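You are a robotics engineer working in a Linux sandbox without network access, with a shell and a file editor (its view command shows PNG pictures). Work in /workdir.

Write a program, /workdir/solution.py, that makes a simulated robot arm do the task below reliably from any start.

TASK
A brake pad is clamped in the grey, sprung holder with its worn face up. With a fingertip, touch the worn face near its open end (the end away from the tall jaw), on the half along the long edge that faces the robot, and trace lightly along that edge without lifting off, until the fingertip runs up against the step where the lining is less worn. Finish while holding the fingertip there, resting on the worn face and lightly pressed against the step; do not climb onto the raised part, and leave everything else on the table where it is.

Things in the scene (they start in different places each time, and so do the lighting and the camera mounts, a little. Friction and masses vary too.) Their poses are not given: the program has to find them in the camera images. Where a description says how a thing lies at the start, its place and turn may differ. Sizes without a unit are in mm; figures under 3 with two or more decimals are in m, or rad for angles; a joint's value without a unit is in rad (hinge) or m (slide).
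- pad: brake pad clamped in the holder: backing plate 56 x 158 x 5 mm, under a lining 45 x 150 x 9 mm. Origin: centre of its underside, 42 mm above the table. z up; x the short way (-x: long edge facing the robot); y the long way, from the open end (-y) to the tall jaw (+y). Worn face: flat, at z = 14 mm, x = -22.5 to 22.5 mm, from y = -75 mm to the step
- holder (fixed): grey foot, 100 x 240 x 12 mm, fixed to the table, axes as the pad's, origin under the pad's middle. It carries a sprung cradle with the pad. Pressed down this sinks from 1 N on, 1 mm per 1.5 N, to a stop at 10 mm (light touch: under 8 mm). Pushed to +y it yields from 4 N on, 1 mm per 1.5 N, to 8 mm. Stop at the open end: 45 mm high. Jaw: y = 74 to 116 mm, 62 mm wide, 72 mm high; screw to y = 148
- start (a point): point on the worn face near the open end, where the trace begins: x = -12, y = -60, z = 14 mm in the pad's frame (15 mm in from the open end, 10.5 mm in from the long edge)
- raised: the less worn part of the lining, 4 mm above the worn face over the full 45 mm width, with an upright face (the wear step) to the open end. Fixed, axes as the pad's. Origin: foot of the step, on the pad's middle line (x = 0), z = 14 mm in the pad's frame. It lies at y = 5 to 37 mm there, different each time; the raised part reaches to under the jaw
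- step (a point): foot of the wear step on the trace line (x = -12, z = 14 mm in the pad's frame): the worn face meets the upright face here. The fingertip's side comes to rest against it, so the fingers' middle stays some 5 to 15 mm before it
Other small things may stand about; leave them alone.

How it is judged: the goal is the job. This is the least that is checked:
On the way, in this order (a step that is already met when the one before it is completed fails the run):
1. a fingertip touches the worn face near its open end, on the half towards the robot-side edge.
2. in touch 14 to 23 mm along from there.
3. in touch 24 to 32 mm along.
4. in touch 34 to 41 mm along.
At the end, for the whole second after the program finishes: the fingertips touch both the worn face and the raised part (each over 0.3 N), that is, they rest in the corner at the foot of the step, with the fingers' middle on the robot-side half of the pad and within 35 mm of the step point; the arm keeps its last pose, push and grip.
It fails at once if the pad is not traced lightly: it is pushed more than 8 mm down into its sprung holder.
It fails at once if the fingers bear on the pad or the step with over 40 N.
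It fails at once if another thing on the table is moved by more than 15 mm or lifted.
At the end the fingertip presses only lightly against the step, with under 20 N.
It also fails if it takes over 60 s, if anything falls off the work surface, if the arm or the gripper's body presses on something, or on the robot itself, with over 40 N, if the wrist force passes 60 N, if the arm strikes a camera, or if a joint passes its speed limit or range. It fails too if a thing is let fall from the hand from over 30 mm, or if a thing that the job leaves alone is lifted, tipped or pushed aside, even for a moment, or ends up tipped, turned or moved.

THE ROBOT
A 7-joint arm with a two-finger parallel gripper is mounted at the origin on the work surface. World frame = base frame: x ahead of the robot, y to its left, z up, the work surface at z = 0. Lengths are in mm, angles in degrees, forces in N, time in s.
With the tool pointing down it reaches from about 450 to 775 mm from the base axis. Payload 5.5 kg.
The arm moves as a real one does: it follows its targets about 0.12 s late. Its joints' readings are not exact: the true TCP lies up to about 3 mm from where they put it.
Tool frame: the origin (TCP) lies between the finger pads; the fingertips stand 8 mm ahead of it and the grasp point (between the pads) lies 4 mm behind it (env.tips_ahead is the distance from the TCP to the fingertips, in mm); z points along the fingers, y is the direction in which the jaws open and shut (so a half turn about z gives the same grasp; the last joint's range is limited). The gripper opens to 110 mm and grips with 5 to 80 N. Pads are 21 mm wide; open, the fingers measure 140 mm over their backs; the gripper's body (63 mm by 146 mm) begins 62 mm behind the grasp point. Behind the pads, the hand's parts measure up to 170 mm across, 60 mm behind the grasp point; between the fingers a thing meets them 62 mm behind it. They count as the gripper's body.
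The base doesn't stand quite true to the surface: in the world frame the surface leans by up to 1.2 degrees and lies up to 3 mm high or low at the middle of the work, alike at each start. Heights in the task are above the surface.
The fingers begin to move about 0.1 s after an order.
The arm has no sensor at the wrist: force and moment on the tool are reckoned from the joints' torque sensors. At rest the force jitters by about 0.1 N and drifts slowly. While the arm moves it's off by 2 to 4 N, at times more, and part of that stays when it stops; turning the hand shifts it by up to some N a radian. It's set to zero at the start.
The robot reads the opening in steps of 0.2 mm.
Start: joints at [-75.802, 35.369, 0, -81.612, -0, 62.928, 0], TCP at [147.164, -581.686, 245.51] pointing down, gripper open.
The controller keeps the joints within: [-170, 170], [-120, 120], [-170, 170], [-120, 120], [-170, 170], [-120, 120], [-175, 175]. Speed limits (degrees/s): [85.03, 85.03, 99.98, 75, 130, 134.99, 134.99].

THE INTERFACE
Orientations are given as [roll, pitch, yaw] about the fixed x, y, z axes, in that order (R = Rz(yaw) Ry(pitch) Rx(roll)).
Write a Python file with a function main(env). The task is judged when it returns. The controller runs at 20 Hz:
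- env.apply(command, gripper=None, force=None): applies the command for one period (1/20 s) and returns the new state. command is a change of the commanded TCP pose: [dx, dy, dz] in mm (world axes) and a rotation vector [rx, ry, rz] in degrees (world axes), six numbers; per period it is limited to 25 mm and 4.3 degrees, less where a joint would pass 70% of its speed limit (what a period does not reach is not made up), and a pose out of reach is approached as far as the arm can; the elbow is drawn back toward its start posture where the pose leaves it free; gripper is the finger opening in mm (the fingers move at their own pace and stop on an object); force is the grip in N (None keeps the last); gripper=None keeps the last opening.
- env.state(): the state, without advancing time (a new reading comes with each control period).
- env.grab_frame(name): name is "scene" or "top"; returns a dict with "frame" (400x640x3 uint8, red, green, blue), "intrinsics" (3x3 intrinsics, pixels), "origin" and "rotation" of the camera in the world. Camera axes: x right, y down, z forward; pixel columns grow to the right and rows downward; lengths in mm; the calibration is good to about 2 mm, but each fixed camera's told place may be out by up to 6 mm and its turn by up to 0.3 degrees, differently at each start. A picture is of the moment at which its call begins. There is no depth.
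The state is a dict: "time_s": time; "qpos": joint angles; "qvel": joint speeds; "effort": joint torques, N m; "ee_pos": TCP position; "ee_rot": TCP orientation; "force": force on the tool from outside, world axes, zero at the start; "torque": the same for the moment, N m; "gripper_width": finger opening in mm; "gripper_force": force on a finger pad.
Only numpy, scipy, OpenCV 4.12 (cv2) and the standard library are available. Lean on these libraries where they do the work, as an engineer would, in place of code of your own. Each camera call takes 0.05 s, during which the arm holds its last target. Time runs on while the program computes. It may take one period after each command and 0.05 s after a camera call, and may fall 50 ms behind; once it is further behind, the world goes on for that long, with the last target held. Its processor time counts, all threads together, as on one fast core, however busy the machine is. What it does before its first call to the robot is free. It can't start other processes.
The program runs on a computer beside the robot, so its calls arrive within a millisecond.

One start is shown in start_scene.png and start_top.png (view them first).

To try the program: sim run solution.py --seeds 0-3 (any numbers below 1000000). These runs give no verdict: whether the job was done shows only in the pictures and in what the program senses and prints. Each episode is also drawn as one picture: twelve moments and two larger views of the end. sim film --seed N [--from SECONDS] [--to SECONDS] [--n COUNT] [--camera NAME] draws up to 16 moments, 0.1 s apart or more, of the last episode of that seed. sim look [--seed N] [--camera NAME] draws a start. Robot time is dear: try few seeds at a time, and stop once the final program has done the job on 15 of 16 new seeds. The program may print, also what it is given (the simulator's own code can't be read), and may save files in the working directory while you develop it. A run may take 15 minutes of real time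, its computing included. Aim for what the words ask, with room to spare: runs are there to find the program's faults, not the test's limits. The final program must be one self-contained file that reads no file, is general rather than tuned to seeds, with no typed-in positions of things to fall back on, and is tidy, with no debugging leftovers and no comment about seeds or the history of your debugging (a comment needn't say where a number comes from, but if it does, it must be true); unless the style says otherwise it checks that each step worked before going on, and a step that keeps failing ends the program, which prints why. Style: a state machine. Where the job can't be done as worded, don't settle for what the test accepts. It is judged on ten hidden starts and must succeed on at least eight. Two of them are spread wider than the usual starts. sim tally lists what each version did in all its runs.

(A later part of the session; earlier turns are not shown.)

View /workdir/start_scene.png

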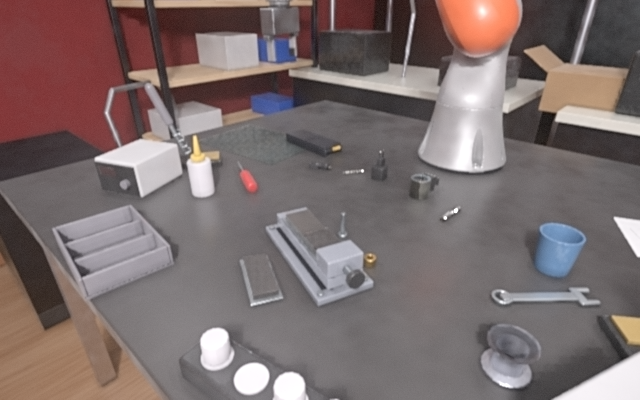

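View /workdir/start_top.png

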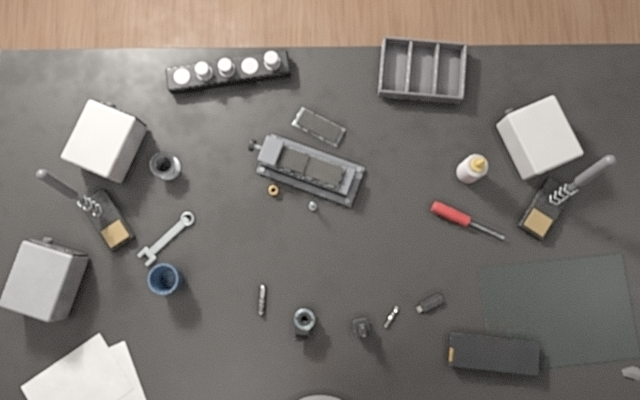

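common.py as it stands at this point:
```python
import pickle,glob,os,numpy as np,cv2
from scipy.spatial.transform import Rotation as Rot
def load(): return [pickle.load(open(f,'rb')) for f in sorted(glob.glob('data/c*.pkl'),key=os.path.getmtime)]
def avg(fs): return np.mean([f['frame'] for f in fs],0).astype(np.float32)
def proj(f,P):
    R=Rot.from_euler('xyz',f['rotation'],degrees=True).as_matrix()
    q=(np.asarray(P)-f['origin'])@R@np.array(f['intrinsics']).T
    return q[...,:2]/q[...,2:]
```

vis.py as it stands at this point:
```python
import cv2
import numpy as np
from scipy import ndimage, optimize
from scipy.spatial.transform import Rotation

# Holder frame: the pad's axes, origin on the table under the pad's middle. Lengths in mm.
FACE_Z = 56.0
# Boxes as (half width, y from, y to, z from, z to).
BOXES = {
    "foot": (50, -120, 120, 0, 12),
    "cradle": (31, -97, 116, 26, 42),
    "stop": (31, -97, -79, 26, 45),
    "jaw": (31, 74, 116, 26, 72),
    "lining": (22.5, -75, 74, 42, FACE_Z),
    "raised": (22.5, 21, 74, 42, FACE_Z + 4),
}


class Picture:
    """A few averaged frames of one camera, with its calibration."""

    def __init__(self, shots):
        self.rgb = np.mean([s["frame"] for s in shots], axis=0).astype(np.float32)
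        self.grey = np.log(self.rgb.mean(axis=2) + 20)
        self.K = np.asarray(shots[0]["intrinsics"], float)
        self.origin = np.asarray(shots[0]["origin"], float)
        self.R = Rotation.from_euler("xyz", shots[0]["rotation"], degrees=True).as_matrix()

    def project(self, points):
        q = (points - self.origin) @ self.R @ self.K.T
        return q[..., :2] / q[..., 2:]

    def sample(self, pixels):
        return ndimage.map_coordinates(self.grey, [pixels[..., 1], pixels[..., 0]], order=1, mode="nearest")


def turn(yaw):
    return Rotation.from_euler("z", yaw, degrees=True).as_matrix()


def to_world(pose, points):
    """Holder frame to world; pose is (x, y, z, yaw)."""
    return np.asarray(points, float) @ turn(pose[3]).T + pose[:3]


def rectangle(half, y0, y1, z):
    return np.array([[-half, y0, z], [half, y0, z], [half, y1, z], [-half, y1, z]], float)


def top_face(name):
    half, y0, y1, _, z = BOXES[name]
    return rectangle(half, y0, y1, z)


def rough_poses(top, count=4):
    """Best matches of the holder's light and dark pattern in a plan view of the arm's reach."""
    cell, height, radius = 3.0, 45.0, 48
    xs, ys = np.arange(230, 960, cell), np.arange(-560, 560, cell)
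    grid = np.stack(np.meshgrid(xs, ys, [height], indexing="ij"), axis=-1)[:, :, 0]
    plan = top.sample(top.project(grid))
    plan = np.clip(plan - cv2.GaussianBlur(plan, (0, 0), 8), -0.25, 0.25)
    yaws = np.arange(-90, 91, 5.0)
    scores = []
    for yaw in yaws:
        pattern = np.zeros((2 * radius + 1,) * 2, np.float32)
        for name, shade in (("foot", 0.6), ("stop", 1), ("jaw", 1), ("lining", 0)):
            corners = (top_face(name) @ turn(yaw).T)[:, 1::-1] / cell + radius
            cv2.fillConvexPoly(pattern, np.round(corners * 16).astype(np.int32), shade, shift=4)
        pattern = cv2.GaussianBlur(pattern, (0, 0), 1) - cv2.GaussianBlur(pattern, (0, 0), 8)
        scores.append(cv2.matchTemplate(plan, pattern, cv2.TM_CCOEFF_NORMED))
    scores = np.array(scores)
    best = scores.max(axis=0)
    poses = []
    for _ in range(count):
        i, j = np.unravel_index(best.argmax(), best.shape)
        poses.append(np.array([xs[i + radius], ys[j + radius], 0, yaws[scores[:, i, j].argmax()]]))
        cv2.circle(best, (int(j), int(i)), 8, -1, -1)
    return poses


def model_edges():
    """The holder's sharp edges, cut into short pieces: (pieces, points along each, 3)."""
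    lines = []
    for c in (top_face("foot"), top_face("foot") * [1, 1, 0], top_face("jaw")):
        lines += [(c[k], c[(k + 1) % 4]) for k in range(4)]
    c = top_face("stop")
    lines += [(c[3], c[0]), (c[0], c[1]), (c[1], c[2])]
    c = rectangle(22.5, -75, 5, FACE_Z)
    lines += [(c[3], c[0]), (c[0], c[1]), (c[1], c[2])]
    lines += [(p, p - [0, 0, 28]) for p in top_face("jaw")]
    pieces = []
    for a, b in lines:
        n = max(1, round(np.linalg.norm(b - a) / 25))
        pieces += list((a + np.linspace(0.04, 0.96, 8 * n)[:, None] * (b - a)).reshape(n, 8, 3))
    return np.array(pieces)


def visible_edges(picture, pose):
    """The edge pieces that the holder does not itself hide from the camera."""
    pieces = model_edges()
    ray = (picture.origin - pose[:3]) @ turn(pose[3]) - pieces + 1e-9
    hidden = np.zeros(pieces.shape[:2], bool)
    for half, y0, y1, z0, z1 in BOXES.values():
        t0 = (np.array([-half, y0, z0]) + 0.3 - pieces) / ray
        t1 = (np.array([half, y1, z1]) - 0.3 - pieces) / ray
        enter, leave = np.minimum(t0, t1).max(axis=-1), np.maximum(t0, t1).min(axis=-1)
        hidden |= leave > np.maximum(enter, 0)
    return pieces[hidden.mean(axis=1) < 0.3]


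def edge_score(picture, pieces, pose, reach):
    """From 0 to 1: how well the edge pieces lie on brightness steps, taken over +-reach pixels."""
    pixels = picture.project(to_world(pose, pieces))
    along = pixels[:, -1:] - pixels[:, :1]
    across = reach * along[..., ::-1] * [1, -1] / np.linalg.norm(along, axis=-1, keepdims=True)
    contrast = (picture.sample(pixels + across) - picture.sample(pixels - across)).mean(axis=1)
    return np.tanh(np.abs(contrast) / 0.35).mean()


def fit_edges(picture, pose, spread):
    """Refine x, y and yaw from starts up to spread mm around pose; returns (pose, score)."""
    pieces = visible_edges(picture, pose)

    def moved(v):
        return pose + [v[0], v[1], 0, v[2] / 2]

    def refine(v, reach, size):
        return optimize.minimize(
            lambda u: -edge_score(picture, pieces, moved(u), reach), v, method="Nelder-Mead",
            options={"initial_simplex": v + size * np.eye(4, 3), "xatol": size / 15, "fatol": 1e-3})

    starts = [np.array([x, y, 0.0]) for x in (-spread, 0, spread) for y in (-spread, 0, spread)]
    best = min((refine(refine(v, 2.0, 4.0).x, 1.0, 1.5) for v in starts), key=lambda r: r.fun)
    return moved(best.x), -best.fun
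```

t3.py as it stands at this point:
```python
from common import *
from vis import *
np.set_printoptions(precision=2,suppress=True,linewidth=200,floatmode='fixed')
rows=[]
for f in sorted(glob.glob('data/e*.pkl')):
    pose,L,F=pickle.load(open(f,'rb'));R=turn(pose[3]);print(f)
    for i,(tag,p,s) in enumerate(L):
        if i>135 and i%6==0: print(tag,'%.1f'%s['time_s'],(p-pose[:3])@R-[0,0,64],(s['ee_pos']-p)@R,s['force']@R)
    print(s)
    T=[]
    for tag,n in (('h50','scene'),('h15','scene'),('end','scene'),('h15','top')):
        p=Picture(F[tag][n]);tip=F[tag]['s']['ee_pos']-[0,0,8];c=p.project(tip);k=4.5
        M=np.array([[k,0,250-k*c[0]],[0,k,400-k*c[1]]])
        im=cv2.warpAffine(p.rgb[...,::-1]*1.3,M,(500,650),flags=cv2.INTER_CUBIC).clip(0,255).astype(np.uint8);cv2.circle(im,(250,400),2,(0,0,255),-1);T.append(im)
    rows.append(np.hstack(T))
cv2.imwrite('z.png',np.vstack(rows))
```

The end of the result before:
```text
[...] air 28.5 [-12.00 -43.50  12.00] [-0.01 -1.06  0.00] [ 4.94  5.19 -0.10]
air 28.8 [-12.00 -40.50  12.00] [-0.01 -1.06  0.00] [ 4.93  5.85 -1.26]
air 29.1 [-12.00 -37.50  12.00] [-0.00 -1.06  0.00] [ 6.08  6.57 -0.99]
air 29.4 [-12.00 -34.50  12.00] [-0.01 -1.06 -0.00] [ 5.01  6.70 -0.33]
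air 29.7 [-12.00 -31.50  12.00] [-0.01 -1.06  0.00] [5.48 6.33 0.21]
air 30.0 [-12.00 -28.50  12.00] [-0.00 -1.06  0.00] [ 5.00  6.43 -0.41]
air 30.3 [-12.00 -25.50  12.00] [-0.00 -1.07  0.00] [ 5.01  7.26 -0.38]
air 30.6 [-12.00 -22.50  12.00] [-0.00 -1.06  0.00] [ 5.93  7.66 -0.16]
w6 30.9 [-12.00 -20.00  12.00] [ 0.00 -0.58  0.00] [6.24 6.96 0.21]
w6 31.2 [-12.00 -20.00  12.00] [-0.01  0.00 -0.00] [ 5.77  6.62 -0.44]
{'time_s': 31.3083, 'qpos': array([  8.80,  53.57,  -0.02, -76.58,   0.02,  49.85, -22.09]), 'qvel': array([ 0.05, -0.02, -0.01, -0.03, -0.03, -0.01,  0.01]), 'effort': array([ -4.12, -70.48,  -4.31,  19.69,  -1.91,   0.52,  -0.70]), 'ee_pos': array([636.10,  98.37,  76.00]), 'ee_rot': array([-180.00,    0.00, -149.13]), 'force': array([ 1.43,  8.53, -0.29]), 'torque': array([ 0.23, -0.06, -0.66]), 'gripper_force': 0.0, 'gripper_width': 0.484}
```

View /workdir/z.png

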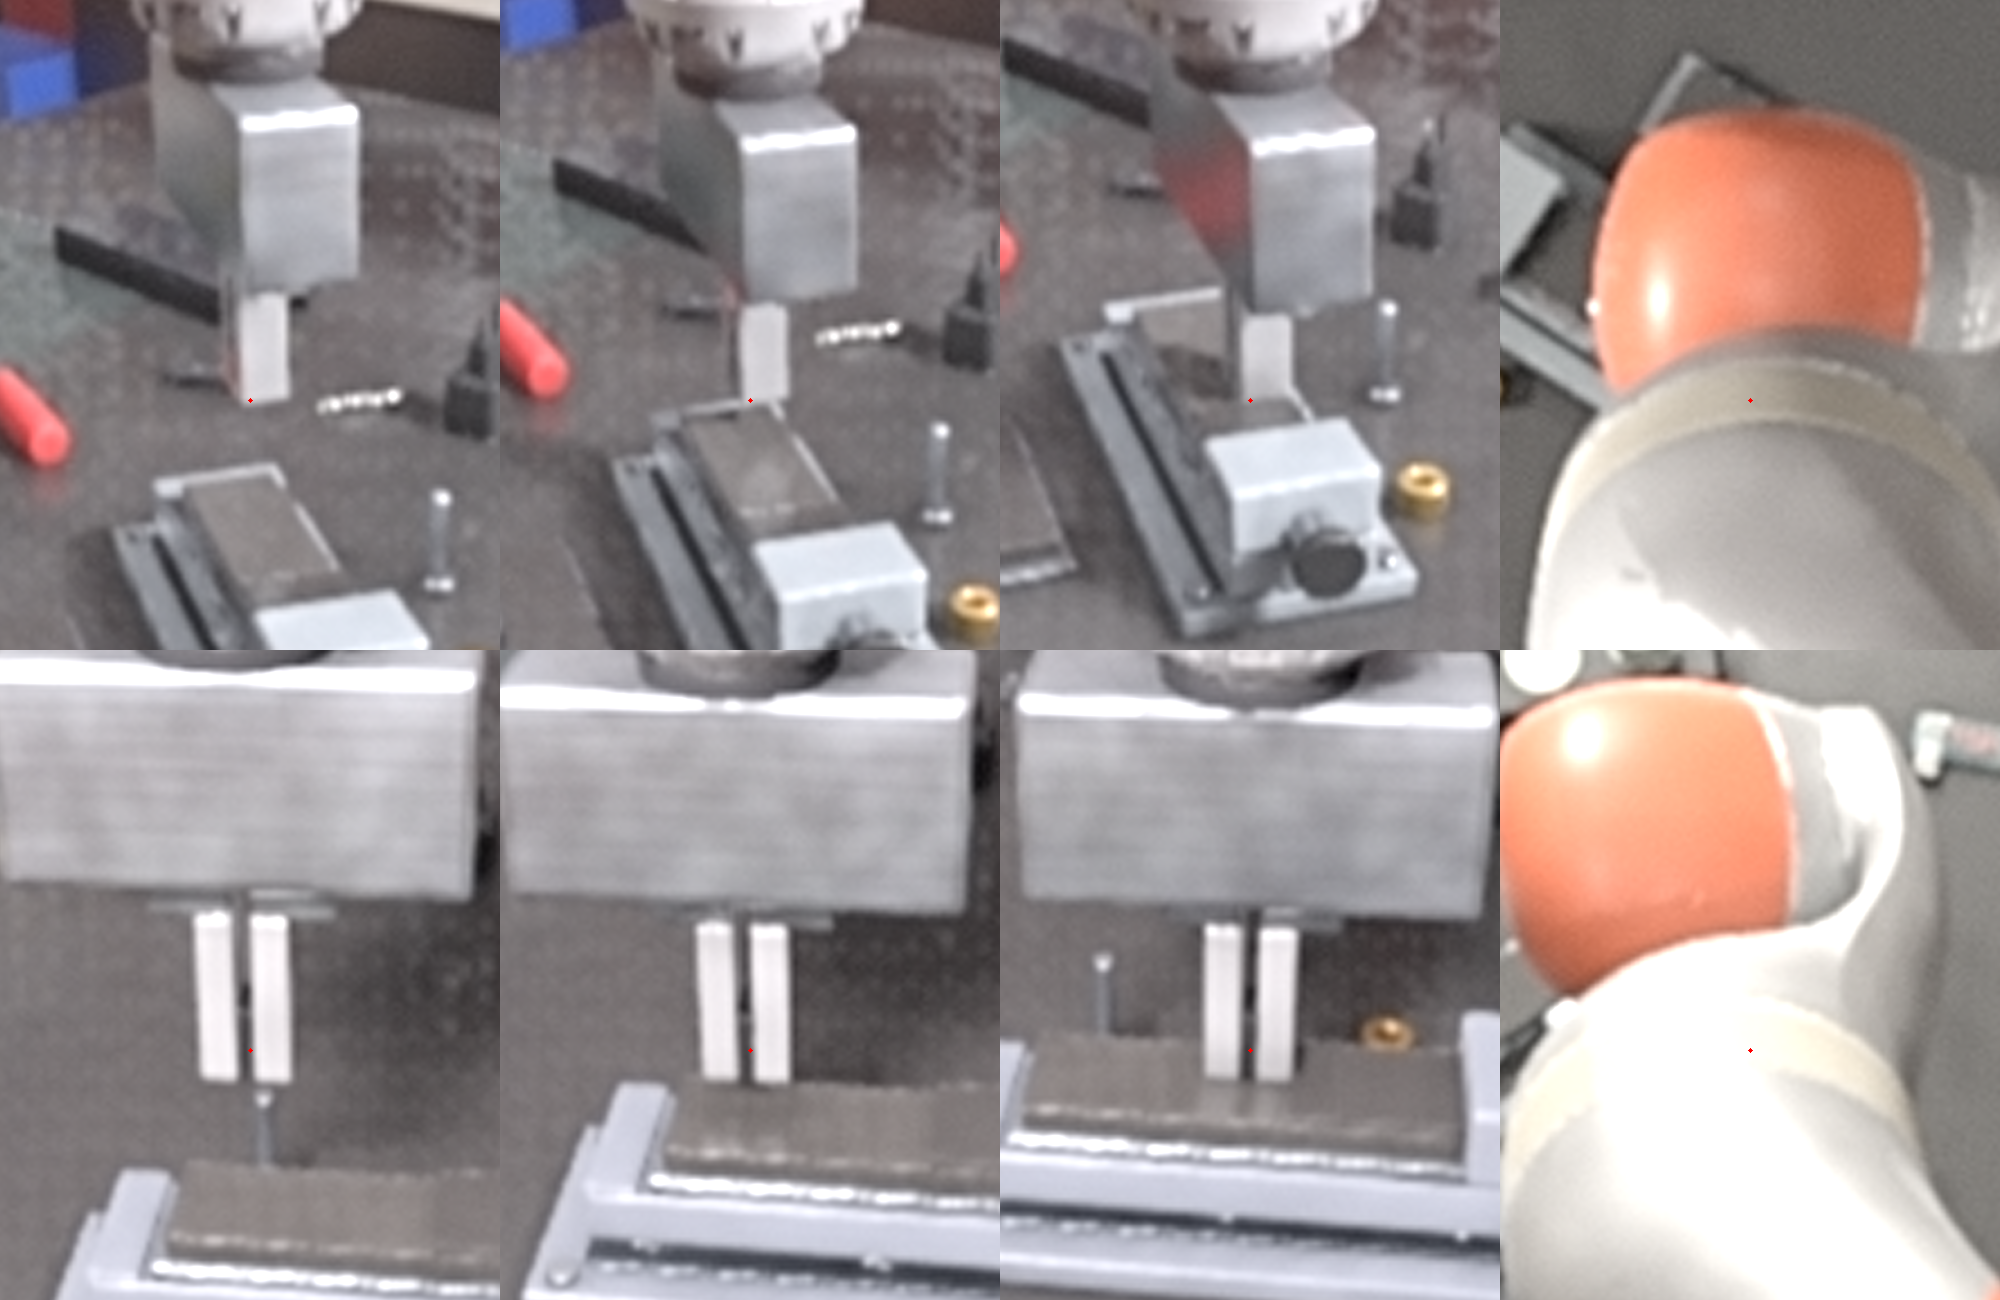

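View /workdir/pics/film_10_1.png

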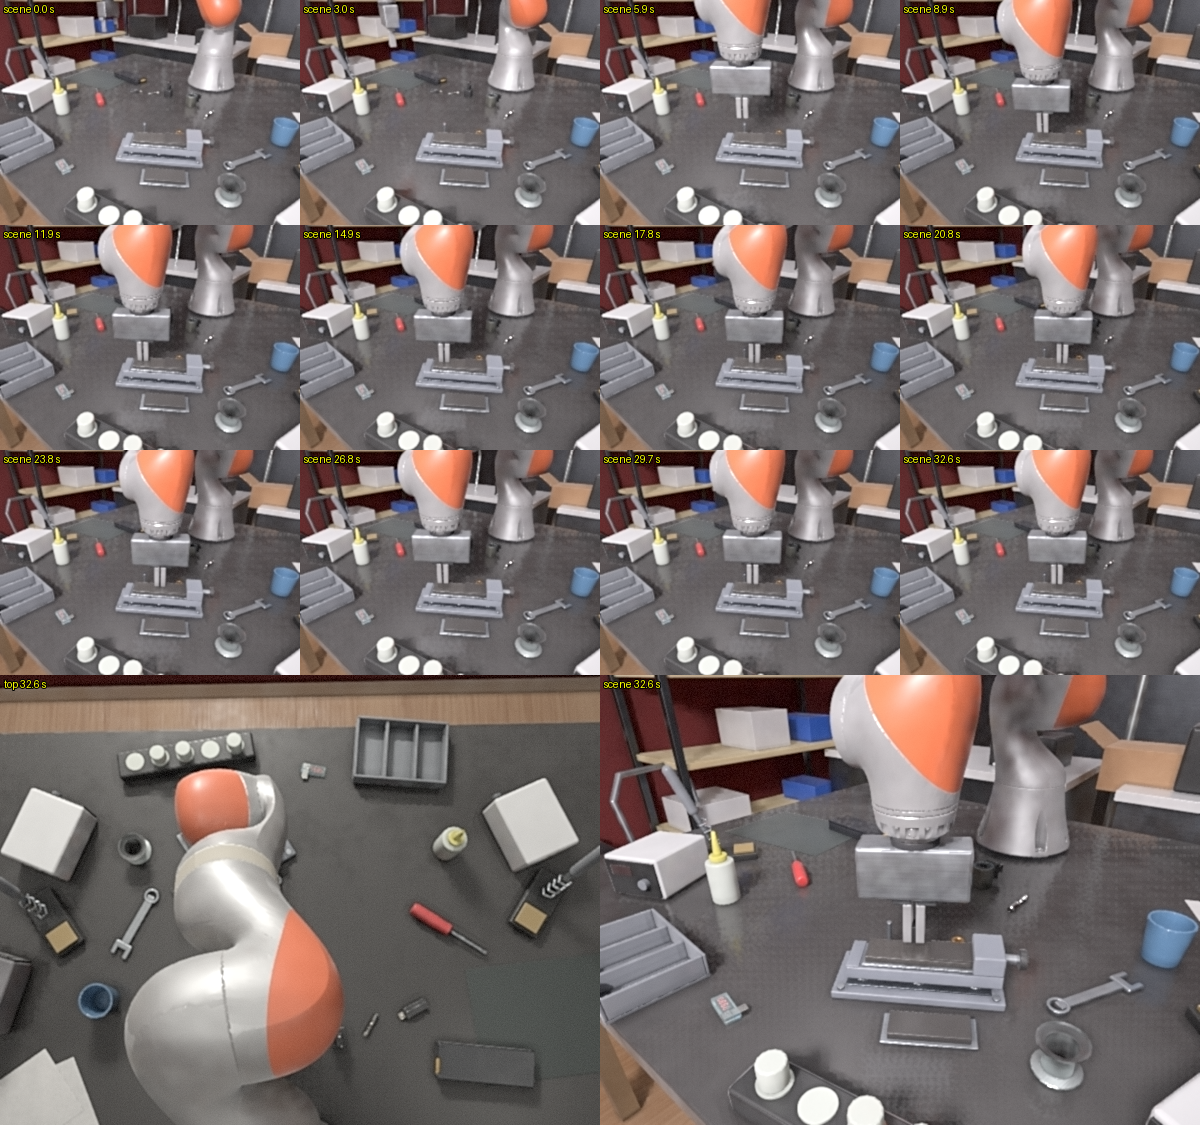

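```bash
cd /workdir; cat > solution.py <<'E'
"""Trace a brake pad's worn face with the shut fingertips and come to rest against the wear step.

States: LOCATE -> SIGHT -> APPROACH -> TOUCH -> TRACE -> HOLD -> DONE. Each checks its own result.
A failed check leads through WITHDRAW to a new attempt or, once those are used up, to FAILED.

Lengths are in mm, angles in degrees, forces in N, time in s. The holder frame has the pad's
axes, with its origin on the table under the pad's middle.
"""
from dataclasses import dataclass
from enum import Enum, auto

import cv2
import numpy as np
from scipy import ndimage, optimize
from scipy.spatial.transform import Rotation

PERIOD = 0.05
UP = np.array([0.0, 0.0, 1.0])

# Holder and pad, in the holder frame.
FACE_Z = 56.0
START = np.array([-12.0, -60.0, FACE_Z])
STEP_Y_RANGE = (5.0, 37.0)
SPRING_PRELOAD, SPRING_RATE, CRADLE_YIELD = 1.0, 1.5, 8.0
MAX_SLOPE = np.tan(np.radians(1.2))
BOXES = {  # half width, y from, y to, z from, z to
    "foot": (50, -120, 120, 0, 12),
    "cradle": (31, -96, 116, 26, 42),
    "stop": (31, -96, -79, 26, 45),
    "jaw": (31, 74, 116, 26, 72),
    "lining": (22.5, -75, 74, 42, FACE_Z),
}

# Hand and arm.
FINGERS_HALF = np.array([10.5, 15.0])  # the shut fingers along tool x and y
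FINGER_PAD = 3.0                       # the dark pad on each finger's inner side
WRIST_TO_TIPS = 280.0
MIN_WRIST_RADIUS = 435.0               # keeps the elbow clear of its limit
TRAVEL_Z = 260.0

# Vision.
MIN_TOP_SCORE, MIN_SCENE_SCORE, MIN_FINGER_SCORE = 0.45, 0.33, 0.5
TOP_SIGMA, HEIGHT_SIGMA = 3.5, 2.5     # expected errors of the top view and of the table's height
MAX_DISAGREEMENT = 20.0

# Contact.
SIGHT_HEIGHT, HOVER_HEIGHT, SEARCH_DEPTH = 45.0, 15.0, 11.0
TOUCH_SPEED, TRACE_SPEED, STEER_SPEED = 4.0, 8.0, 1.5
TRACE_FORCE = 5.0                      # sinks the cradle by under 3 mm
PRESS_RANGE = (1.5, 10.0)
HEIGHT_GAIN = 0.2                      # mm/s per N
STEP_FORCE, STEP_LAG = 3.0, 0.15       # rises over steady sliding that mark the step
TOUCH_LAG = 0.025                      # a real touch holds the arm at least this far off its target
MAX_DRAG = 16.0
PLACE_MARGIN = 8.0

MAX_ATTEMPTS = 3
LAST_RETRY_TIME, DEADLINE = 30.0, 56.0


class StepFailed(Exception):
    """A state's check did not pass."""


def require(condition, reason):
    if not condition:
        raise StepFailed(reason)


def unit(v):
    return v / np.linalg.norm(v, axis=-1, keepdims=True)


def turn(yaw):
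    return Rotation.from_euler("z", yaw, degrees=True)


def bearing(v):
    return np.degrees(np.arctan2(v[1], v[0]))


def pointing_down(heading, lean=0.0):
    """Tool orientation with the jaws across the heading and the wrist leaning toward it."""
    return Rotation.from_euler("yz", [180 + lean, heading], degrees=True)


@dataclass
class Pose:
    origin: np.ndarray
    rotation: Rotation

    def to_world(self, points):
        return np.asarray(points) @ self.rotation.as_matrix().T + self.origin

    def to_local(self, points):
        return (points - self.origin) @ self.rotation.as_matrix()


# ---------------------------------------------------------------- vision

class Picture:
    """The log brightness of a few averaged frames of one camera, with its calibration."""

    def __init__(self, env, name):
        shots = [env.grab_frame(name) for _ in range(3)]
        self.grey = np.log(np.mean([s["frame"] for s in shots], axis=(0, 3)) + 20).astype(np.float32)
        self.intrinsics = np.asarray(shots[0]["intrinsics"], float)
        self.camera = Pose(np.asarray(shots[0]["origin"], float),
                           Rotation.from_euler("xyz", shots[0]["rotation"], degrees=True))

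    def project(self, points):
        q = self.camera.to_local(points) @ self.intrinsics.T
        return q[..., :2] / q[..., 2:]

    def sample(self, pixels):
        return ndimage.map_coordinates(self.grey, [pixels[..., 1], pixels[..., 0]], order=1, mode="nearest")

    def ray(self, point):
        return unit(point - self.camera.origin)

    def across_ray(self, point):
        """Two unit vectors square to the line of sight to a point."""
        right = unit(np.cross(self.camera.rotation.apply([0, 1, 0]), self.ray(point)))
        return np.array([right, np.cross(self.ray(point), right)])

    def contrast(self, pieces):
        """Signed brightness step, from -1 to 1, across each edge piece (..., points, 3)."""
        pixels = self.project(pieces)
        across = unit(pixels[..., -1:, :] - pixels[..., :1, :])[..., ::-1] * [1, -1]
        return np.tanh((self.sample(pixels + across) - self.sample(pixels - across)).mean(axis=-1) / 0.35)


def cut_into_pieces(lines):
    """Cut lines into pieces of about 25 mm, with 8 points on each."""
    pieces = []
    for a, b in lines:
        n = max(1, round(np.linalg.norm(b - a) / 25))
        pieces.extend((a + np.linspace(0.04, 0.96, 8 * n)[:, None] * (b - a)).reshape(n, 8, 3))
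    return np.array(pieces)


def outline(corners):
    return list(zip(np.roll(corners, 1, axis=0), corners))


def rectangle(half, y0, y1, z):
    return np.array([[-half, y0, z], [half, y0, z], [half, y1, z], [-half, y1, z]], float)


def top_face(name):
    half, y0, y1, _, z = BOXES[name]
    return rectangle(half, y0, y1, z)


def visible_holder_edges(eye):
    """Pieces of the holder's edges that it does not itself hide from an eye in the holder frame."""
    foot, jaw = top_face("foot"), top_face("jaw")
    worn = rectangle(*BOXES["lining"][:2], STEP_Y_RANGE[0], FACE_Z)
    pieces = cut_into_pieces(outline(foot) + outline(foot * [1, 1, 0]) + outline(jaw)
                             + outline(top_face("stop"))[:3] + outline(worn)[:3]
                             + [(corner, corner - 28 * UP) for corner in jaw])
    ray = eye - pieces
    hidden = np.zeros(pieces.shape[:2], bool)
    for half, y0, y1, z0, z1 in BOXES.values():
        t0 = (np.array([-half, y0, z0]) + 0.1 - pieces) / ray
        t1 = (np.array([half, y1, z1]) - 0.1 - pieces) / ray
        enter, leave = np.minimum(t0, t1).max(axis=-1), np.maximum(t0, t1).min(axis=-1)
        hidden |= leave > np.maximum(enter, 0)
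    return pieces[hidden.mean(axis=1) < 0.3]


def best_shift(score, reach, spacing):
    """The point of a square grid at which score, given rows of points, is highest."""
    ticks = np.arange(-reach, reach + spacing / 2, spacing)
    grid = np.stack(np.meshgrid(ticks, ticks), axis=-1).reshape(-1, 2)
    return grid[score(grid).argmax()]


def holder_candidates(top, count=5):
    """Best matches of the holder's light and dark pattern in a plan view of the table."""
    cell, radius = 3.0, 48
    xs, ys = np.arange(170, 960, cell), np.arange(-660, 660, cell)
    plan = top.sample(top.project(np.dstack(np.meshgrid(xs, ys, [FACE_Z], indexing="ij"))))
    plan = np.clip(plan - cv2.GaussianBlur(plan, (0, 0), 8), -0.25, 0.25)
    yaws = np.arange(-90, 91, 3.0)
    scores = []
    for yaw in yaws:
        pattern = np.zeros((2 * radius + 1,) * 2, np.float32)
        for name, shade in (("foot", 0.6), ("stop", 1), ("jaw", 1), ("lining", 0)):
            corners = turn(yaw).apply(top_face(name))[:, 1::-1] / cell + radius
            cv2.fillConvexPoly(pattern, np.round(corners * 16).astype(np.int32), shade, shift=4)
        pattern = cv2.GaussianBlur(pattern, (0, 0), 1) - cv2.GaussianBlur(pattern, (0, 0), 8)
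        scores.append(cv2.matchTemplate(plan, pattern, cv2.TM_CCOEFF_NORMED))
    scores = np.array(scores)
    best = scores.max(axis=0)
    for _ in range(count):
        i, j = np.unravel_index(best.argmax(), best.shape)
        yield Pose(np.array([xs[i + radius], ys[j + radius], 0.0]), turn(yaws[scores[:, i, j].argmax()]))
        cv2.circle(best, (int(j), int(i)), 10, -1, -1)


def fit_holder(picture, guess, reach, turn_axes):
    """Lay the holder's edges on the picture's by shifting it across the line of sight and turning
    it about the given axes. Returns the pose and a score from 0 to 1."""
    pieces = visible_holder_edges(guess.to_local(picture.camera.origin))
    across = picture.across_ray(guess.origin)

    def score(world_pieces):
        return np.abs(picture.contrast(world_pieces)).mean(axis=-1)

    def moved(v):
        return Pose(guess.origin + v[:2] @ across,
                    Rotation.from_rotvec(v[2:] @ turn_axes, degrees=True) * guess.rotation)

    shift = best_shift(lambda s: score(guess.to_world(pieces) + (s @ across)[:, None, None]), reach, 1.0)
    first = np.r_[shift, np.zeros(len(turn_axes))]
    fit = optimize.minimize(
        lambda v: -score(moved(v).to_world(pieces)), first, method="Nelder-Mead",
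        options={"initial_simplex": first + np.eye(len(first) + 1, len(first)), "xatol": 0.02})
    return moved(fit.x), -fit.fun


def fit_fingers(picture, tips):
    """Find the two bright fingers, whose -x sides face the camera. Returns where the camera sees
    them less where the arm puts them, and a score up to 1."""
    x, y = FINGERS_HALF
    lines = []
    for y0, y1 in ((-y, -FINGER_PAD), (FINGER_PAD, y)):
        lines += outline(np.array([[-x, y0, 0], [-x, y1, 0], [-x, y1, -30], [-x, y0, -30]]))[:3]
    pieces = tips.to_world(cut_into_pieces(lines))
    across = picture.across_ray(tips.origin)

    def score(shifts):
        return picture.contrast(pieces + (shifts @ across)[:, None, None]).mean(axis=-1)

    shift = best_shift(score, 15.0, 0.4)
    return shift @ across, score(shift[None])[0]


# ---------------------------------------------------------------- motion

class Arm:
    """Moves the middle of the shut fingertips, and keeps track of the commanded pose."""

    def __init__(self, env):
        self.env = env
        self.state = env.state()
        self.target = self.tips

    @property
    def tips(self):
        rotation = Rotation.from_euler("xyz", self.state["ee_rot"], degrees=True)
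        return Pose(self.state["ee_pos"] + rotation.apply([0, 0, self.env.tips_ahead]), rotation)

    @property
    def time(self):
        return self.env.state()["time_s"]

    def command(self, pose):
        """One period. Returns the force on the tool and how far the tips lag behind their target."""
        tcp = [0, 0, -self.env.tips_ahead]
        shift = pose.to_world(tcp) - self.target.to_world(tcp)
        twist = (pose.rotation * self.target.rotation.inv()).as_rotvec(degrees=True)
        self.state = self.env.apply(np.r_[shift, twist], gripper=0, force=30)
        self.target = pose
        return np.asarray(self.state["force"]), pose.origin - self.tips.origin

    def nudge(self, shift):
        return self.command(Pose(self.target.origin + shift, self.target.rotation))

    def rest(self, seconds=0.25):
        """Let the arm come to a stop, then return the mean force and lag over the given time."""
        readings = [self.command(self.target) for _ in range(6 + round(seconds / PERIOD))]
        return np.mean(readings[6:], axis=0)

    def move(self, goal, speed):
        """Move smoothly to a pose, on an arc about the base, and check that the arm got there."""
        start = self.target
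        swing = bearing(goal.origin) - bearing(start.origin)
        shift = turn(-swing).apply(goal.origin) - start.origin
        twist = (turn(-swing) * goal.rotation * start.rotation.inv()).as_rotvec(degrees=True)
        seconds = max(0.5, np.linalg.norm(goal.origin - start.origin) / speed,
                      abs(swing) / 30, np.linalg.norm(twist + swing * UP) / 45)
        for u in np.linspace(0, 1, round(seconds / PERIOD) + 1)[1:]:
            u = u * u * (3 - 2 * u)
            self.command(Pose(turn(u * swing).apply(start.origin + u * shift),
                              turn(u * swing) * Rotation.from_rotvec(u * twist, degrees=True) * start.rotation))
        miss = np.linalg.norm(self.rest(0.1)[1])
        if miss > 1.5:
            self.target = self.tips
            raise StepFailed(f"the arm stopped {miss:.0f} mm from {goal.origin.round()}")


# ---------------------------------------------------------------- the job

class State(Enum):
    LOCATE = auto()
    SIGHT = auto()
    APPROACH = auto()
    TOUCH = auto()
    TRACE = auto()
    HOLD = auto()
    WITHDRAW = auto()
    DONE = auto()
    FAILED = auto()


def face_height(heights, forces):
    """The unloaded face's height, from fitting the cradle's spring law to a descent onto it."""
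    candidates = heights[-1] + np.arange(0.5, 6.0, 0.05)
    depth = candidates[:, None] - heights
    spring = np.where(depth > 0, SPRING_PRELOAD + SPRING_RATE * depth, 0)
    return candidates[(forces - spring).var(axis=1).argmin()]


class TraceJob:
    """One method per state: it returns the next state or raises StepFailed."""

    def __init__(self, env):
        self.env = env
        self.arm = Arm(env)
        self.home = self.arm.tips
        self.failures = 0
        self.top_pose = self.scene_pose = None  # the holder as each camera sees it
        self.across = self.along = None         # the pad's x and y axes, level
        self.start = None                       # best estimate of the start point
        self.sight_line = None                  # the scene camera's line of sight through it
        self.free_force = None                  # the force reading just before the touch
        self.sliding = None                     # drag and lag in steady sliding

    def run(self):
        state = State.LOCATE
        while state not in (State.DONE, State.FAILED):
            try:
                state = getattr(self, state.name.lower())()
            except StepFailed as reason:
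                print(f"{state.name} failed: {reason}")
                self.failures += 1
                state = State.FAILED if state is State.WITHDRAW else State.WITHDRAW
        print(f"{state.name} at {self.arm.time:.1f} s")

    def locate(self):
        """Find the holder in both cameras while the arm is out of their way."""
        top, scene = Picture(self.env, "top"), Picture(self.env, "scene")
        fits = [fit_holder(top, guess, 12.0, UP[None]) for guess in holder_candidates(top)]
        self.top_pose, top_score = max(fits, key=lambda fit: fit[1])
        require(top_score > MIN_TOP_SCORE, f"no holder in the top view (score {top_score:.2f})")
        self.scene_pose, scene_score = fit_holder(scene, self.top_pose, MAX_DISAGREEMENT, np.eye(3))
        require(scene_score > MIN_SCENE_SCORE, f"no holder in the scene view (score {scene_score:.2f})")
        self.across, self.along, _ = self.top_pose.rotation.as_matrix().T
        print(f"LOCATE: holder at {self.top_pose.origin[:2].round()}, turned {bearing(self.across):.0f} deg "
              f"(scores {top_score:.2f}, {scene_score:.2f})")
        return State.SIGHT

    def sight(self):
        """Show the fingers to the scene camera near the start point, to cancel its error and the arm's."""
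        top_start = self.top_pose.to_world(START)
        spot = top_start * [1, 1, 0]
        spot *= max(1.0, MIN_WRIST_RADIUS / np.linalg.norm(spot))
        facing = pointing_down(bearing(self.env.grab_frame("scene")["origin"] - spot))
        self.arm.move(Pose(spot + TRAVEL_Z * UP, facing), 250)
        self.arm.move(Pose(spot + (FACE_Z + SIGHT_HEIGHT) * UP, facing), 130)
        require(self.arm.state["gripper_width"] < 2, "the fingers did not shut")

        scene = Picture(self.env, "scene")
        error, score = fit_fingers(scene, self.arm.tips)
        require(score > MIN_FINGER_SCORE, f"no fingers in the scene view (score {score:.2f})")
        seen = self.scene_pose.to_world(START)
        self.sight_line = scene.ray(seen)
        # The place along the line of sight comes from the top view and the face's nominal height.
        weights = np.array([TOP_SIGMA, TOP_SIGMA, HEIGHT_SIGMA]) ** -2 * self.sight_line
        expected = np.r_[top_start[:2], FACE_Z]
        on_line = seen - error
        self.start = on_line + self.sight_line * (weights @ (expected - on_line)) / (weights @ self.sight_line)
        change = np.linalg.norm(self.start - expected)
        require(change < MAX_DISAGREEMENT, f"the cameras disagree by {change:.0f} mm")
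        print(f"SIGHT: start point corrected by {change:.1f} mm (score {score:.2f})")
        return State.APPROACH

    def approach(self):
        """Hover over the start point, one finger behind the other along the edge. Close to the
        base the wrist leans outward to stay within reach."""
        nearest = self.start + self.along * np.clip(-self.start @ self.along, 0, STEP_Y_RANGE[1] - START[1])
        lacking = max(0.0, MIN_WRIST_RADIUS - np.linalg.norm(nearest[:2]))
        rotation = pointing_down(bearing(self.across), np.degrees(lacking / WRIST_TO_TIPS))
        self.arm.move(Pose(self.start + SIGHT_HEIGHT * UP, rotation), 60)
        self.arm.move(Pose(self.start + (HOVER_HEIGHT + self.edge_drop()) * UP, rotation), 40)
        return State.TOUCH

    def touch(self):
        """Lower the fingertips until the cradle's spring pushes back, and measure the face's height."""
        _, free_lag = self.arm.rest()
        stride = TOUCH_SPEED * PERIOD
        recent, window = round(3.5 / stride), round(10 / stride)
        heights, forces = [], []
        while True:
            require(self.arm.target.origin[2] > self.start[2] - SEARCH_DEPTH, "no face under the fingertips")
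            forces.append(self.arm.nudge(-stride * UP)[0])
            heights.append(self.arm.tips.origin[2])
            if len(forces) < recent + 5:
                continue
            self.free_force = np.median(forces[-window:-recent], axis=0)
            if (np.mean(forces[-3:], axis=0) - self.free_force)[2] > TRACE_FORCE - 1:
                force, lag = self.arm.rest()
                press = (force - self.free_force)[2]
                require(press < PRESS_RANGE[1], f"met something stiff ({press:.0f} N)")
                if press > TRACE_FORCE - 2 and np.linalg.norm(lag - free_lag) > TOUCH_LAG:
                    break

        height = face_height(np.array(heights[-window:]), np.array(forces[-window:])[:, 2]) - self.edge_drop()
        # The measured height fixes the start point's place on the line of sight.
        self.start = self.start + self.sight_line * (height - self.start[2]) / self.sight_line[2]
        x, y, z = self.place()
        require(-BOXES["lining"][0] < x < 0 and abs(y - START[1]) < FINGERS_HALF[1],
                f"touched down off the start point, at x = {x:.0f}, y = {y:.0f} mm")
        print(f"TOUCH: at x = {x:.1f}, y = {y:.1f} mm, {FACE_Z - z:.1f} mm down with {press:.1f} N")
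        return State.TRACE

    def trace(self):
        """Slide along the edge with a light press until both the drag and the arm's lag rise."""
        stride = TRACE_SPEED * PERIOD
        recent, window = round(4 / stride), round(20 / stride)
        _, first_y, first_z = self.place()
        earliest = STEP_Y_RANGE[0] - FINGERS_HALF[1] - PLACE_MARGIN
        latest = STEP_Y_RANGE[1] - FINGERS_HALF[1] + CRADLE_YIELD + PLACE_MARGIN
        presses, resistance = [TRACE_FORCE], []
        while True:
            x, y, z = self.place()
            press = np.mean(presses[-10:])
            require(self.arm.time < DEADLINE, "out of time")
            require(y < latest, "no step felt where it should be")
            require(press < PRESS_RANGE[1], f"pressing too hard ({press:.0f} N)")
            require(np.mean(presses[-30:]) > PRESS_RANGE[0], "lost touch with the face")

            # The force reading wanders, so the height may follow it only as far as the table can slope.
            slack = 0.5 + MAX_SLOPE * (y - first_y)
            lift = np.clip(z + HEIGHT_GAIN * PERIOD * (press - TRACE_FORCE), first_z - slack, first_z + slack) - z
            steer = np.clip(START[0] - x, -STEER_SPEED, STEER_SPEED) * PERIOD
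            force, lag = self.arm.nudge(stride * self.along + steer * self.across + lift * UP)
            presses.append((force - self.free_force)[2])
            resistance.append(self.drag_and_lag(force, lag))

            now = np.mean(resistance[-3:], axis=0)
            blocked = now[0] > MAX_DRAG
            if y < earliest:
                require(not blocked, "the fingertips caught before the step")
                continue
            self.sliding = np.median(resistance[-window:-recent], axis=0)
            if blocked or np.all(now - self.sliding > [STEP_FORCE, STEP_LAG]):
                return State.HOLD

    def hold(self):
        """At rest, check that the fingertips bear lightly on both the face and the step; trim if not."""
        for _ in range(6):
            require(self.arm.time < DEADLINE, "out of time")
            force, lag = self.arm.rest(0.5)
            press = (force - self.free_force)[2]
            now = self.drag_and_lag(force, lag)
            rise = now - self.sliding
            require(press < PRESS_RANGE[1], f"pressing too hard ({press:.0f} N)")
            if now[0] > MAX_DRAG:
                self.arm.nudge(-0.6 * self.along)
            elif np.any(rise < [STEP_FORCE, STEP_LAG]):
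                self.arm.nudge(0.8 * self.along)
            elif press < TRACE_FORCE - 2:
                self.arm.nudge(-0.5 * UP)
            else:
                x, y, z = self.place()
                print(f"HOLD: at x = {x:.1f}, y = {y:.1f} mm, {FACE_Z - z:.1f} mm down with {press:.1f} N, "
                      f"pushing along with {now[0]:.1f} N ({rise[0]:.1f} N over sliding)")
                return State.DONE
        raise StepFailed("the fingertips do not rest in the corner of the step")

    def withdraw(self):
        """Lift clear, and go back out of the cameras' way if there is room for another attempt."""
        tips = self.arm.target
        self.arm.move(Pose(np.r_[tips.origin[:2], TRAVEL_Z], tips.rotation), 130)
        require(self.failures < MAX_ATTEMPTS, f"giving up after {self.failures} attempts")
        require(self.arm.time < LAST_RETRY_TIME, "no time for another attempt")
        self.arm.move(self.home, 250)
        return State.LOCATE

    def edge_drop(self):
        """How far the fingertips' lowest edge lies under their middle."""
        return np.abs(self.arm.target.rotation.as_matrix()[2, :2]) @ FINGERS_HALF

    def place(self):
        """The commanded fingertips in the holder frame: x, y of their middle, z of their lowest edge."""
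        offset = self.arm.target.origin - self.start
        return START + [offset @ self.across, offset @ self.along, offset[2] - self.edge_drop()]

    def drag_and_lag(self, force, lag):
        return np.array([self.free_force - force, lag]) @ self.along


def main(env):
    TraceJob(env).run()
E
cat > t4.py <<'E'
from common import *
from solution import *
import time
np.set_printoptions(precision=2,suppress=True,linewidth=200)
class Fake:
    def __init__(s,d): s.d=d;s.i=0
    def grab_frame(s,n): s.i+=1;return s.d[n][s.i%len(s.d[n])]
def tile(p,pts,c,w,size=(480,360)):
    c=p.project(c);s=size[0]/w
    M=np.array([[s,0,size[0]/2-s*c[0]],[0,s,size[1]/2-s*c[1]]])
    im=cv2.cvtColor(cv2.warpAffine((np.exp(p.grey)-20)*1.3,M,size,flags=cv2.INTER_CUBIC).clip(0,255).astype(np.uint8),cv2.COLOR_GRAY2BGR)
    for q in p.project(pts).reshape(-1,2): cv2.circle(im,tuple(np.round(M@[*q,1]).astype(int).tolist()),1,(0,0,255),-1)
    return im
if __name__=='__main__':
  T=[]
  print(pointing_down(30,5).as_matrix())
  for d in load():
    j=TraceJob.__new__(TraceJob);j.env=Fake(d);t=time.process_time();j.locate()
    sc=Picture(j.env,'scene');p=j.scene_pose
    print('   ',(p.rotation*j.top_pose.rotation.inv()).as_rotvec(degrees=True),p.origin-j.top_pose.origin,time.process_time()-t)
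    T.append(tile(sc,p.to_world(visible_holder_edges(p.to_local(sc.camera.origin))[:,::2]),p.to_world([0,10,30]),190,(600,440)))
  for f in sorted(glob.glob('data/e*.pkl'))[1:]:
    pose,L,F=pickle.load(open(f,'rb'))
    for tag in ('h50','h15','end'):
        s=F[tag]['s'];print(fit_fingers(Picture(Fake(F[tag]),'scene'),Pose(s['ee_pos']-[0,0,8],Rotation.from_euler('xyz',s['ee_rot'],degrees=True))))
  T.append(T[0]*0)
  cv2.imwrite('z.png',np.vstack([np.hstack(T[i:i+3]) for i in range(0,9,3)]))
E
python3 t4.py
```

View /workdir/z.png

```text
[[-0.86 -0.5  -0.08]
 [-0.5   0.87 -0.04]
 [ 0.09  0.   -1.  ]]
LOCATE: holder at [636. 121.], turned 31 deg (scores 0.68, 0.49)
    [-0.01 -0.53 -0.56] [ 14.07  -5.7  -10.56] 1.0268749629999998
LOCATE: holder at [519.  55.], turned -28 deg (scores 0.73, 0.63)
    [-1.35 -2.14  0.27] [ 1.01  0.77 -1.91] 0.914401818
LOCATE: holder at [442.  22.], turned 6 deg (scores 0.69, 0.62)
    [-1.46  1.99  0.75] [ 0.35  5.14 -4.98] 0.9215819120000002
LOCATE: holder at [539. -27.], turned -33 deg (scores 0.73, 0.65)
    [-0.06 -0.29 -0.32] [-4.79 -0.76  6.19] 0.9158023989999995
LOCATE: holder at [530.  48.], turned -29 deg (scores 0.75, 0.63)
    [-0.08  1.06  0.54] [ 0.63 -1.93  0.91] 0.969198467
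LOCATE: holder at [635.  49.], turned -15 deg (scores 0.70, 0.47)
    [-1.31 -2.87  1.05] [-13.72   7.73   6.97] 0.9478607239999999
LOCATE: holder at [510.  57.], turned -8 deg (scores 0.68, 0.51)
    [-0.65 -2.06  0.27] [ 5.24  0.26 -6.62] 0.9101136920000004
LOCATE: holder at [483.  21.], turned -19 deg (scores 0.72, 0.60)
    [ 0.19 -2.07 -0.58] [ 1.36  2.84 -4.47] 0.8688404510000005
(array([ 2.01,  1.24, -3.95]), np.float32(0.90458244))
(array([ 1.91,  1.68, -3.84]), np.float32(0.9115065))
(array([ 1.92,  0.65, -2.79]), np.float32(0.84901875))
```

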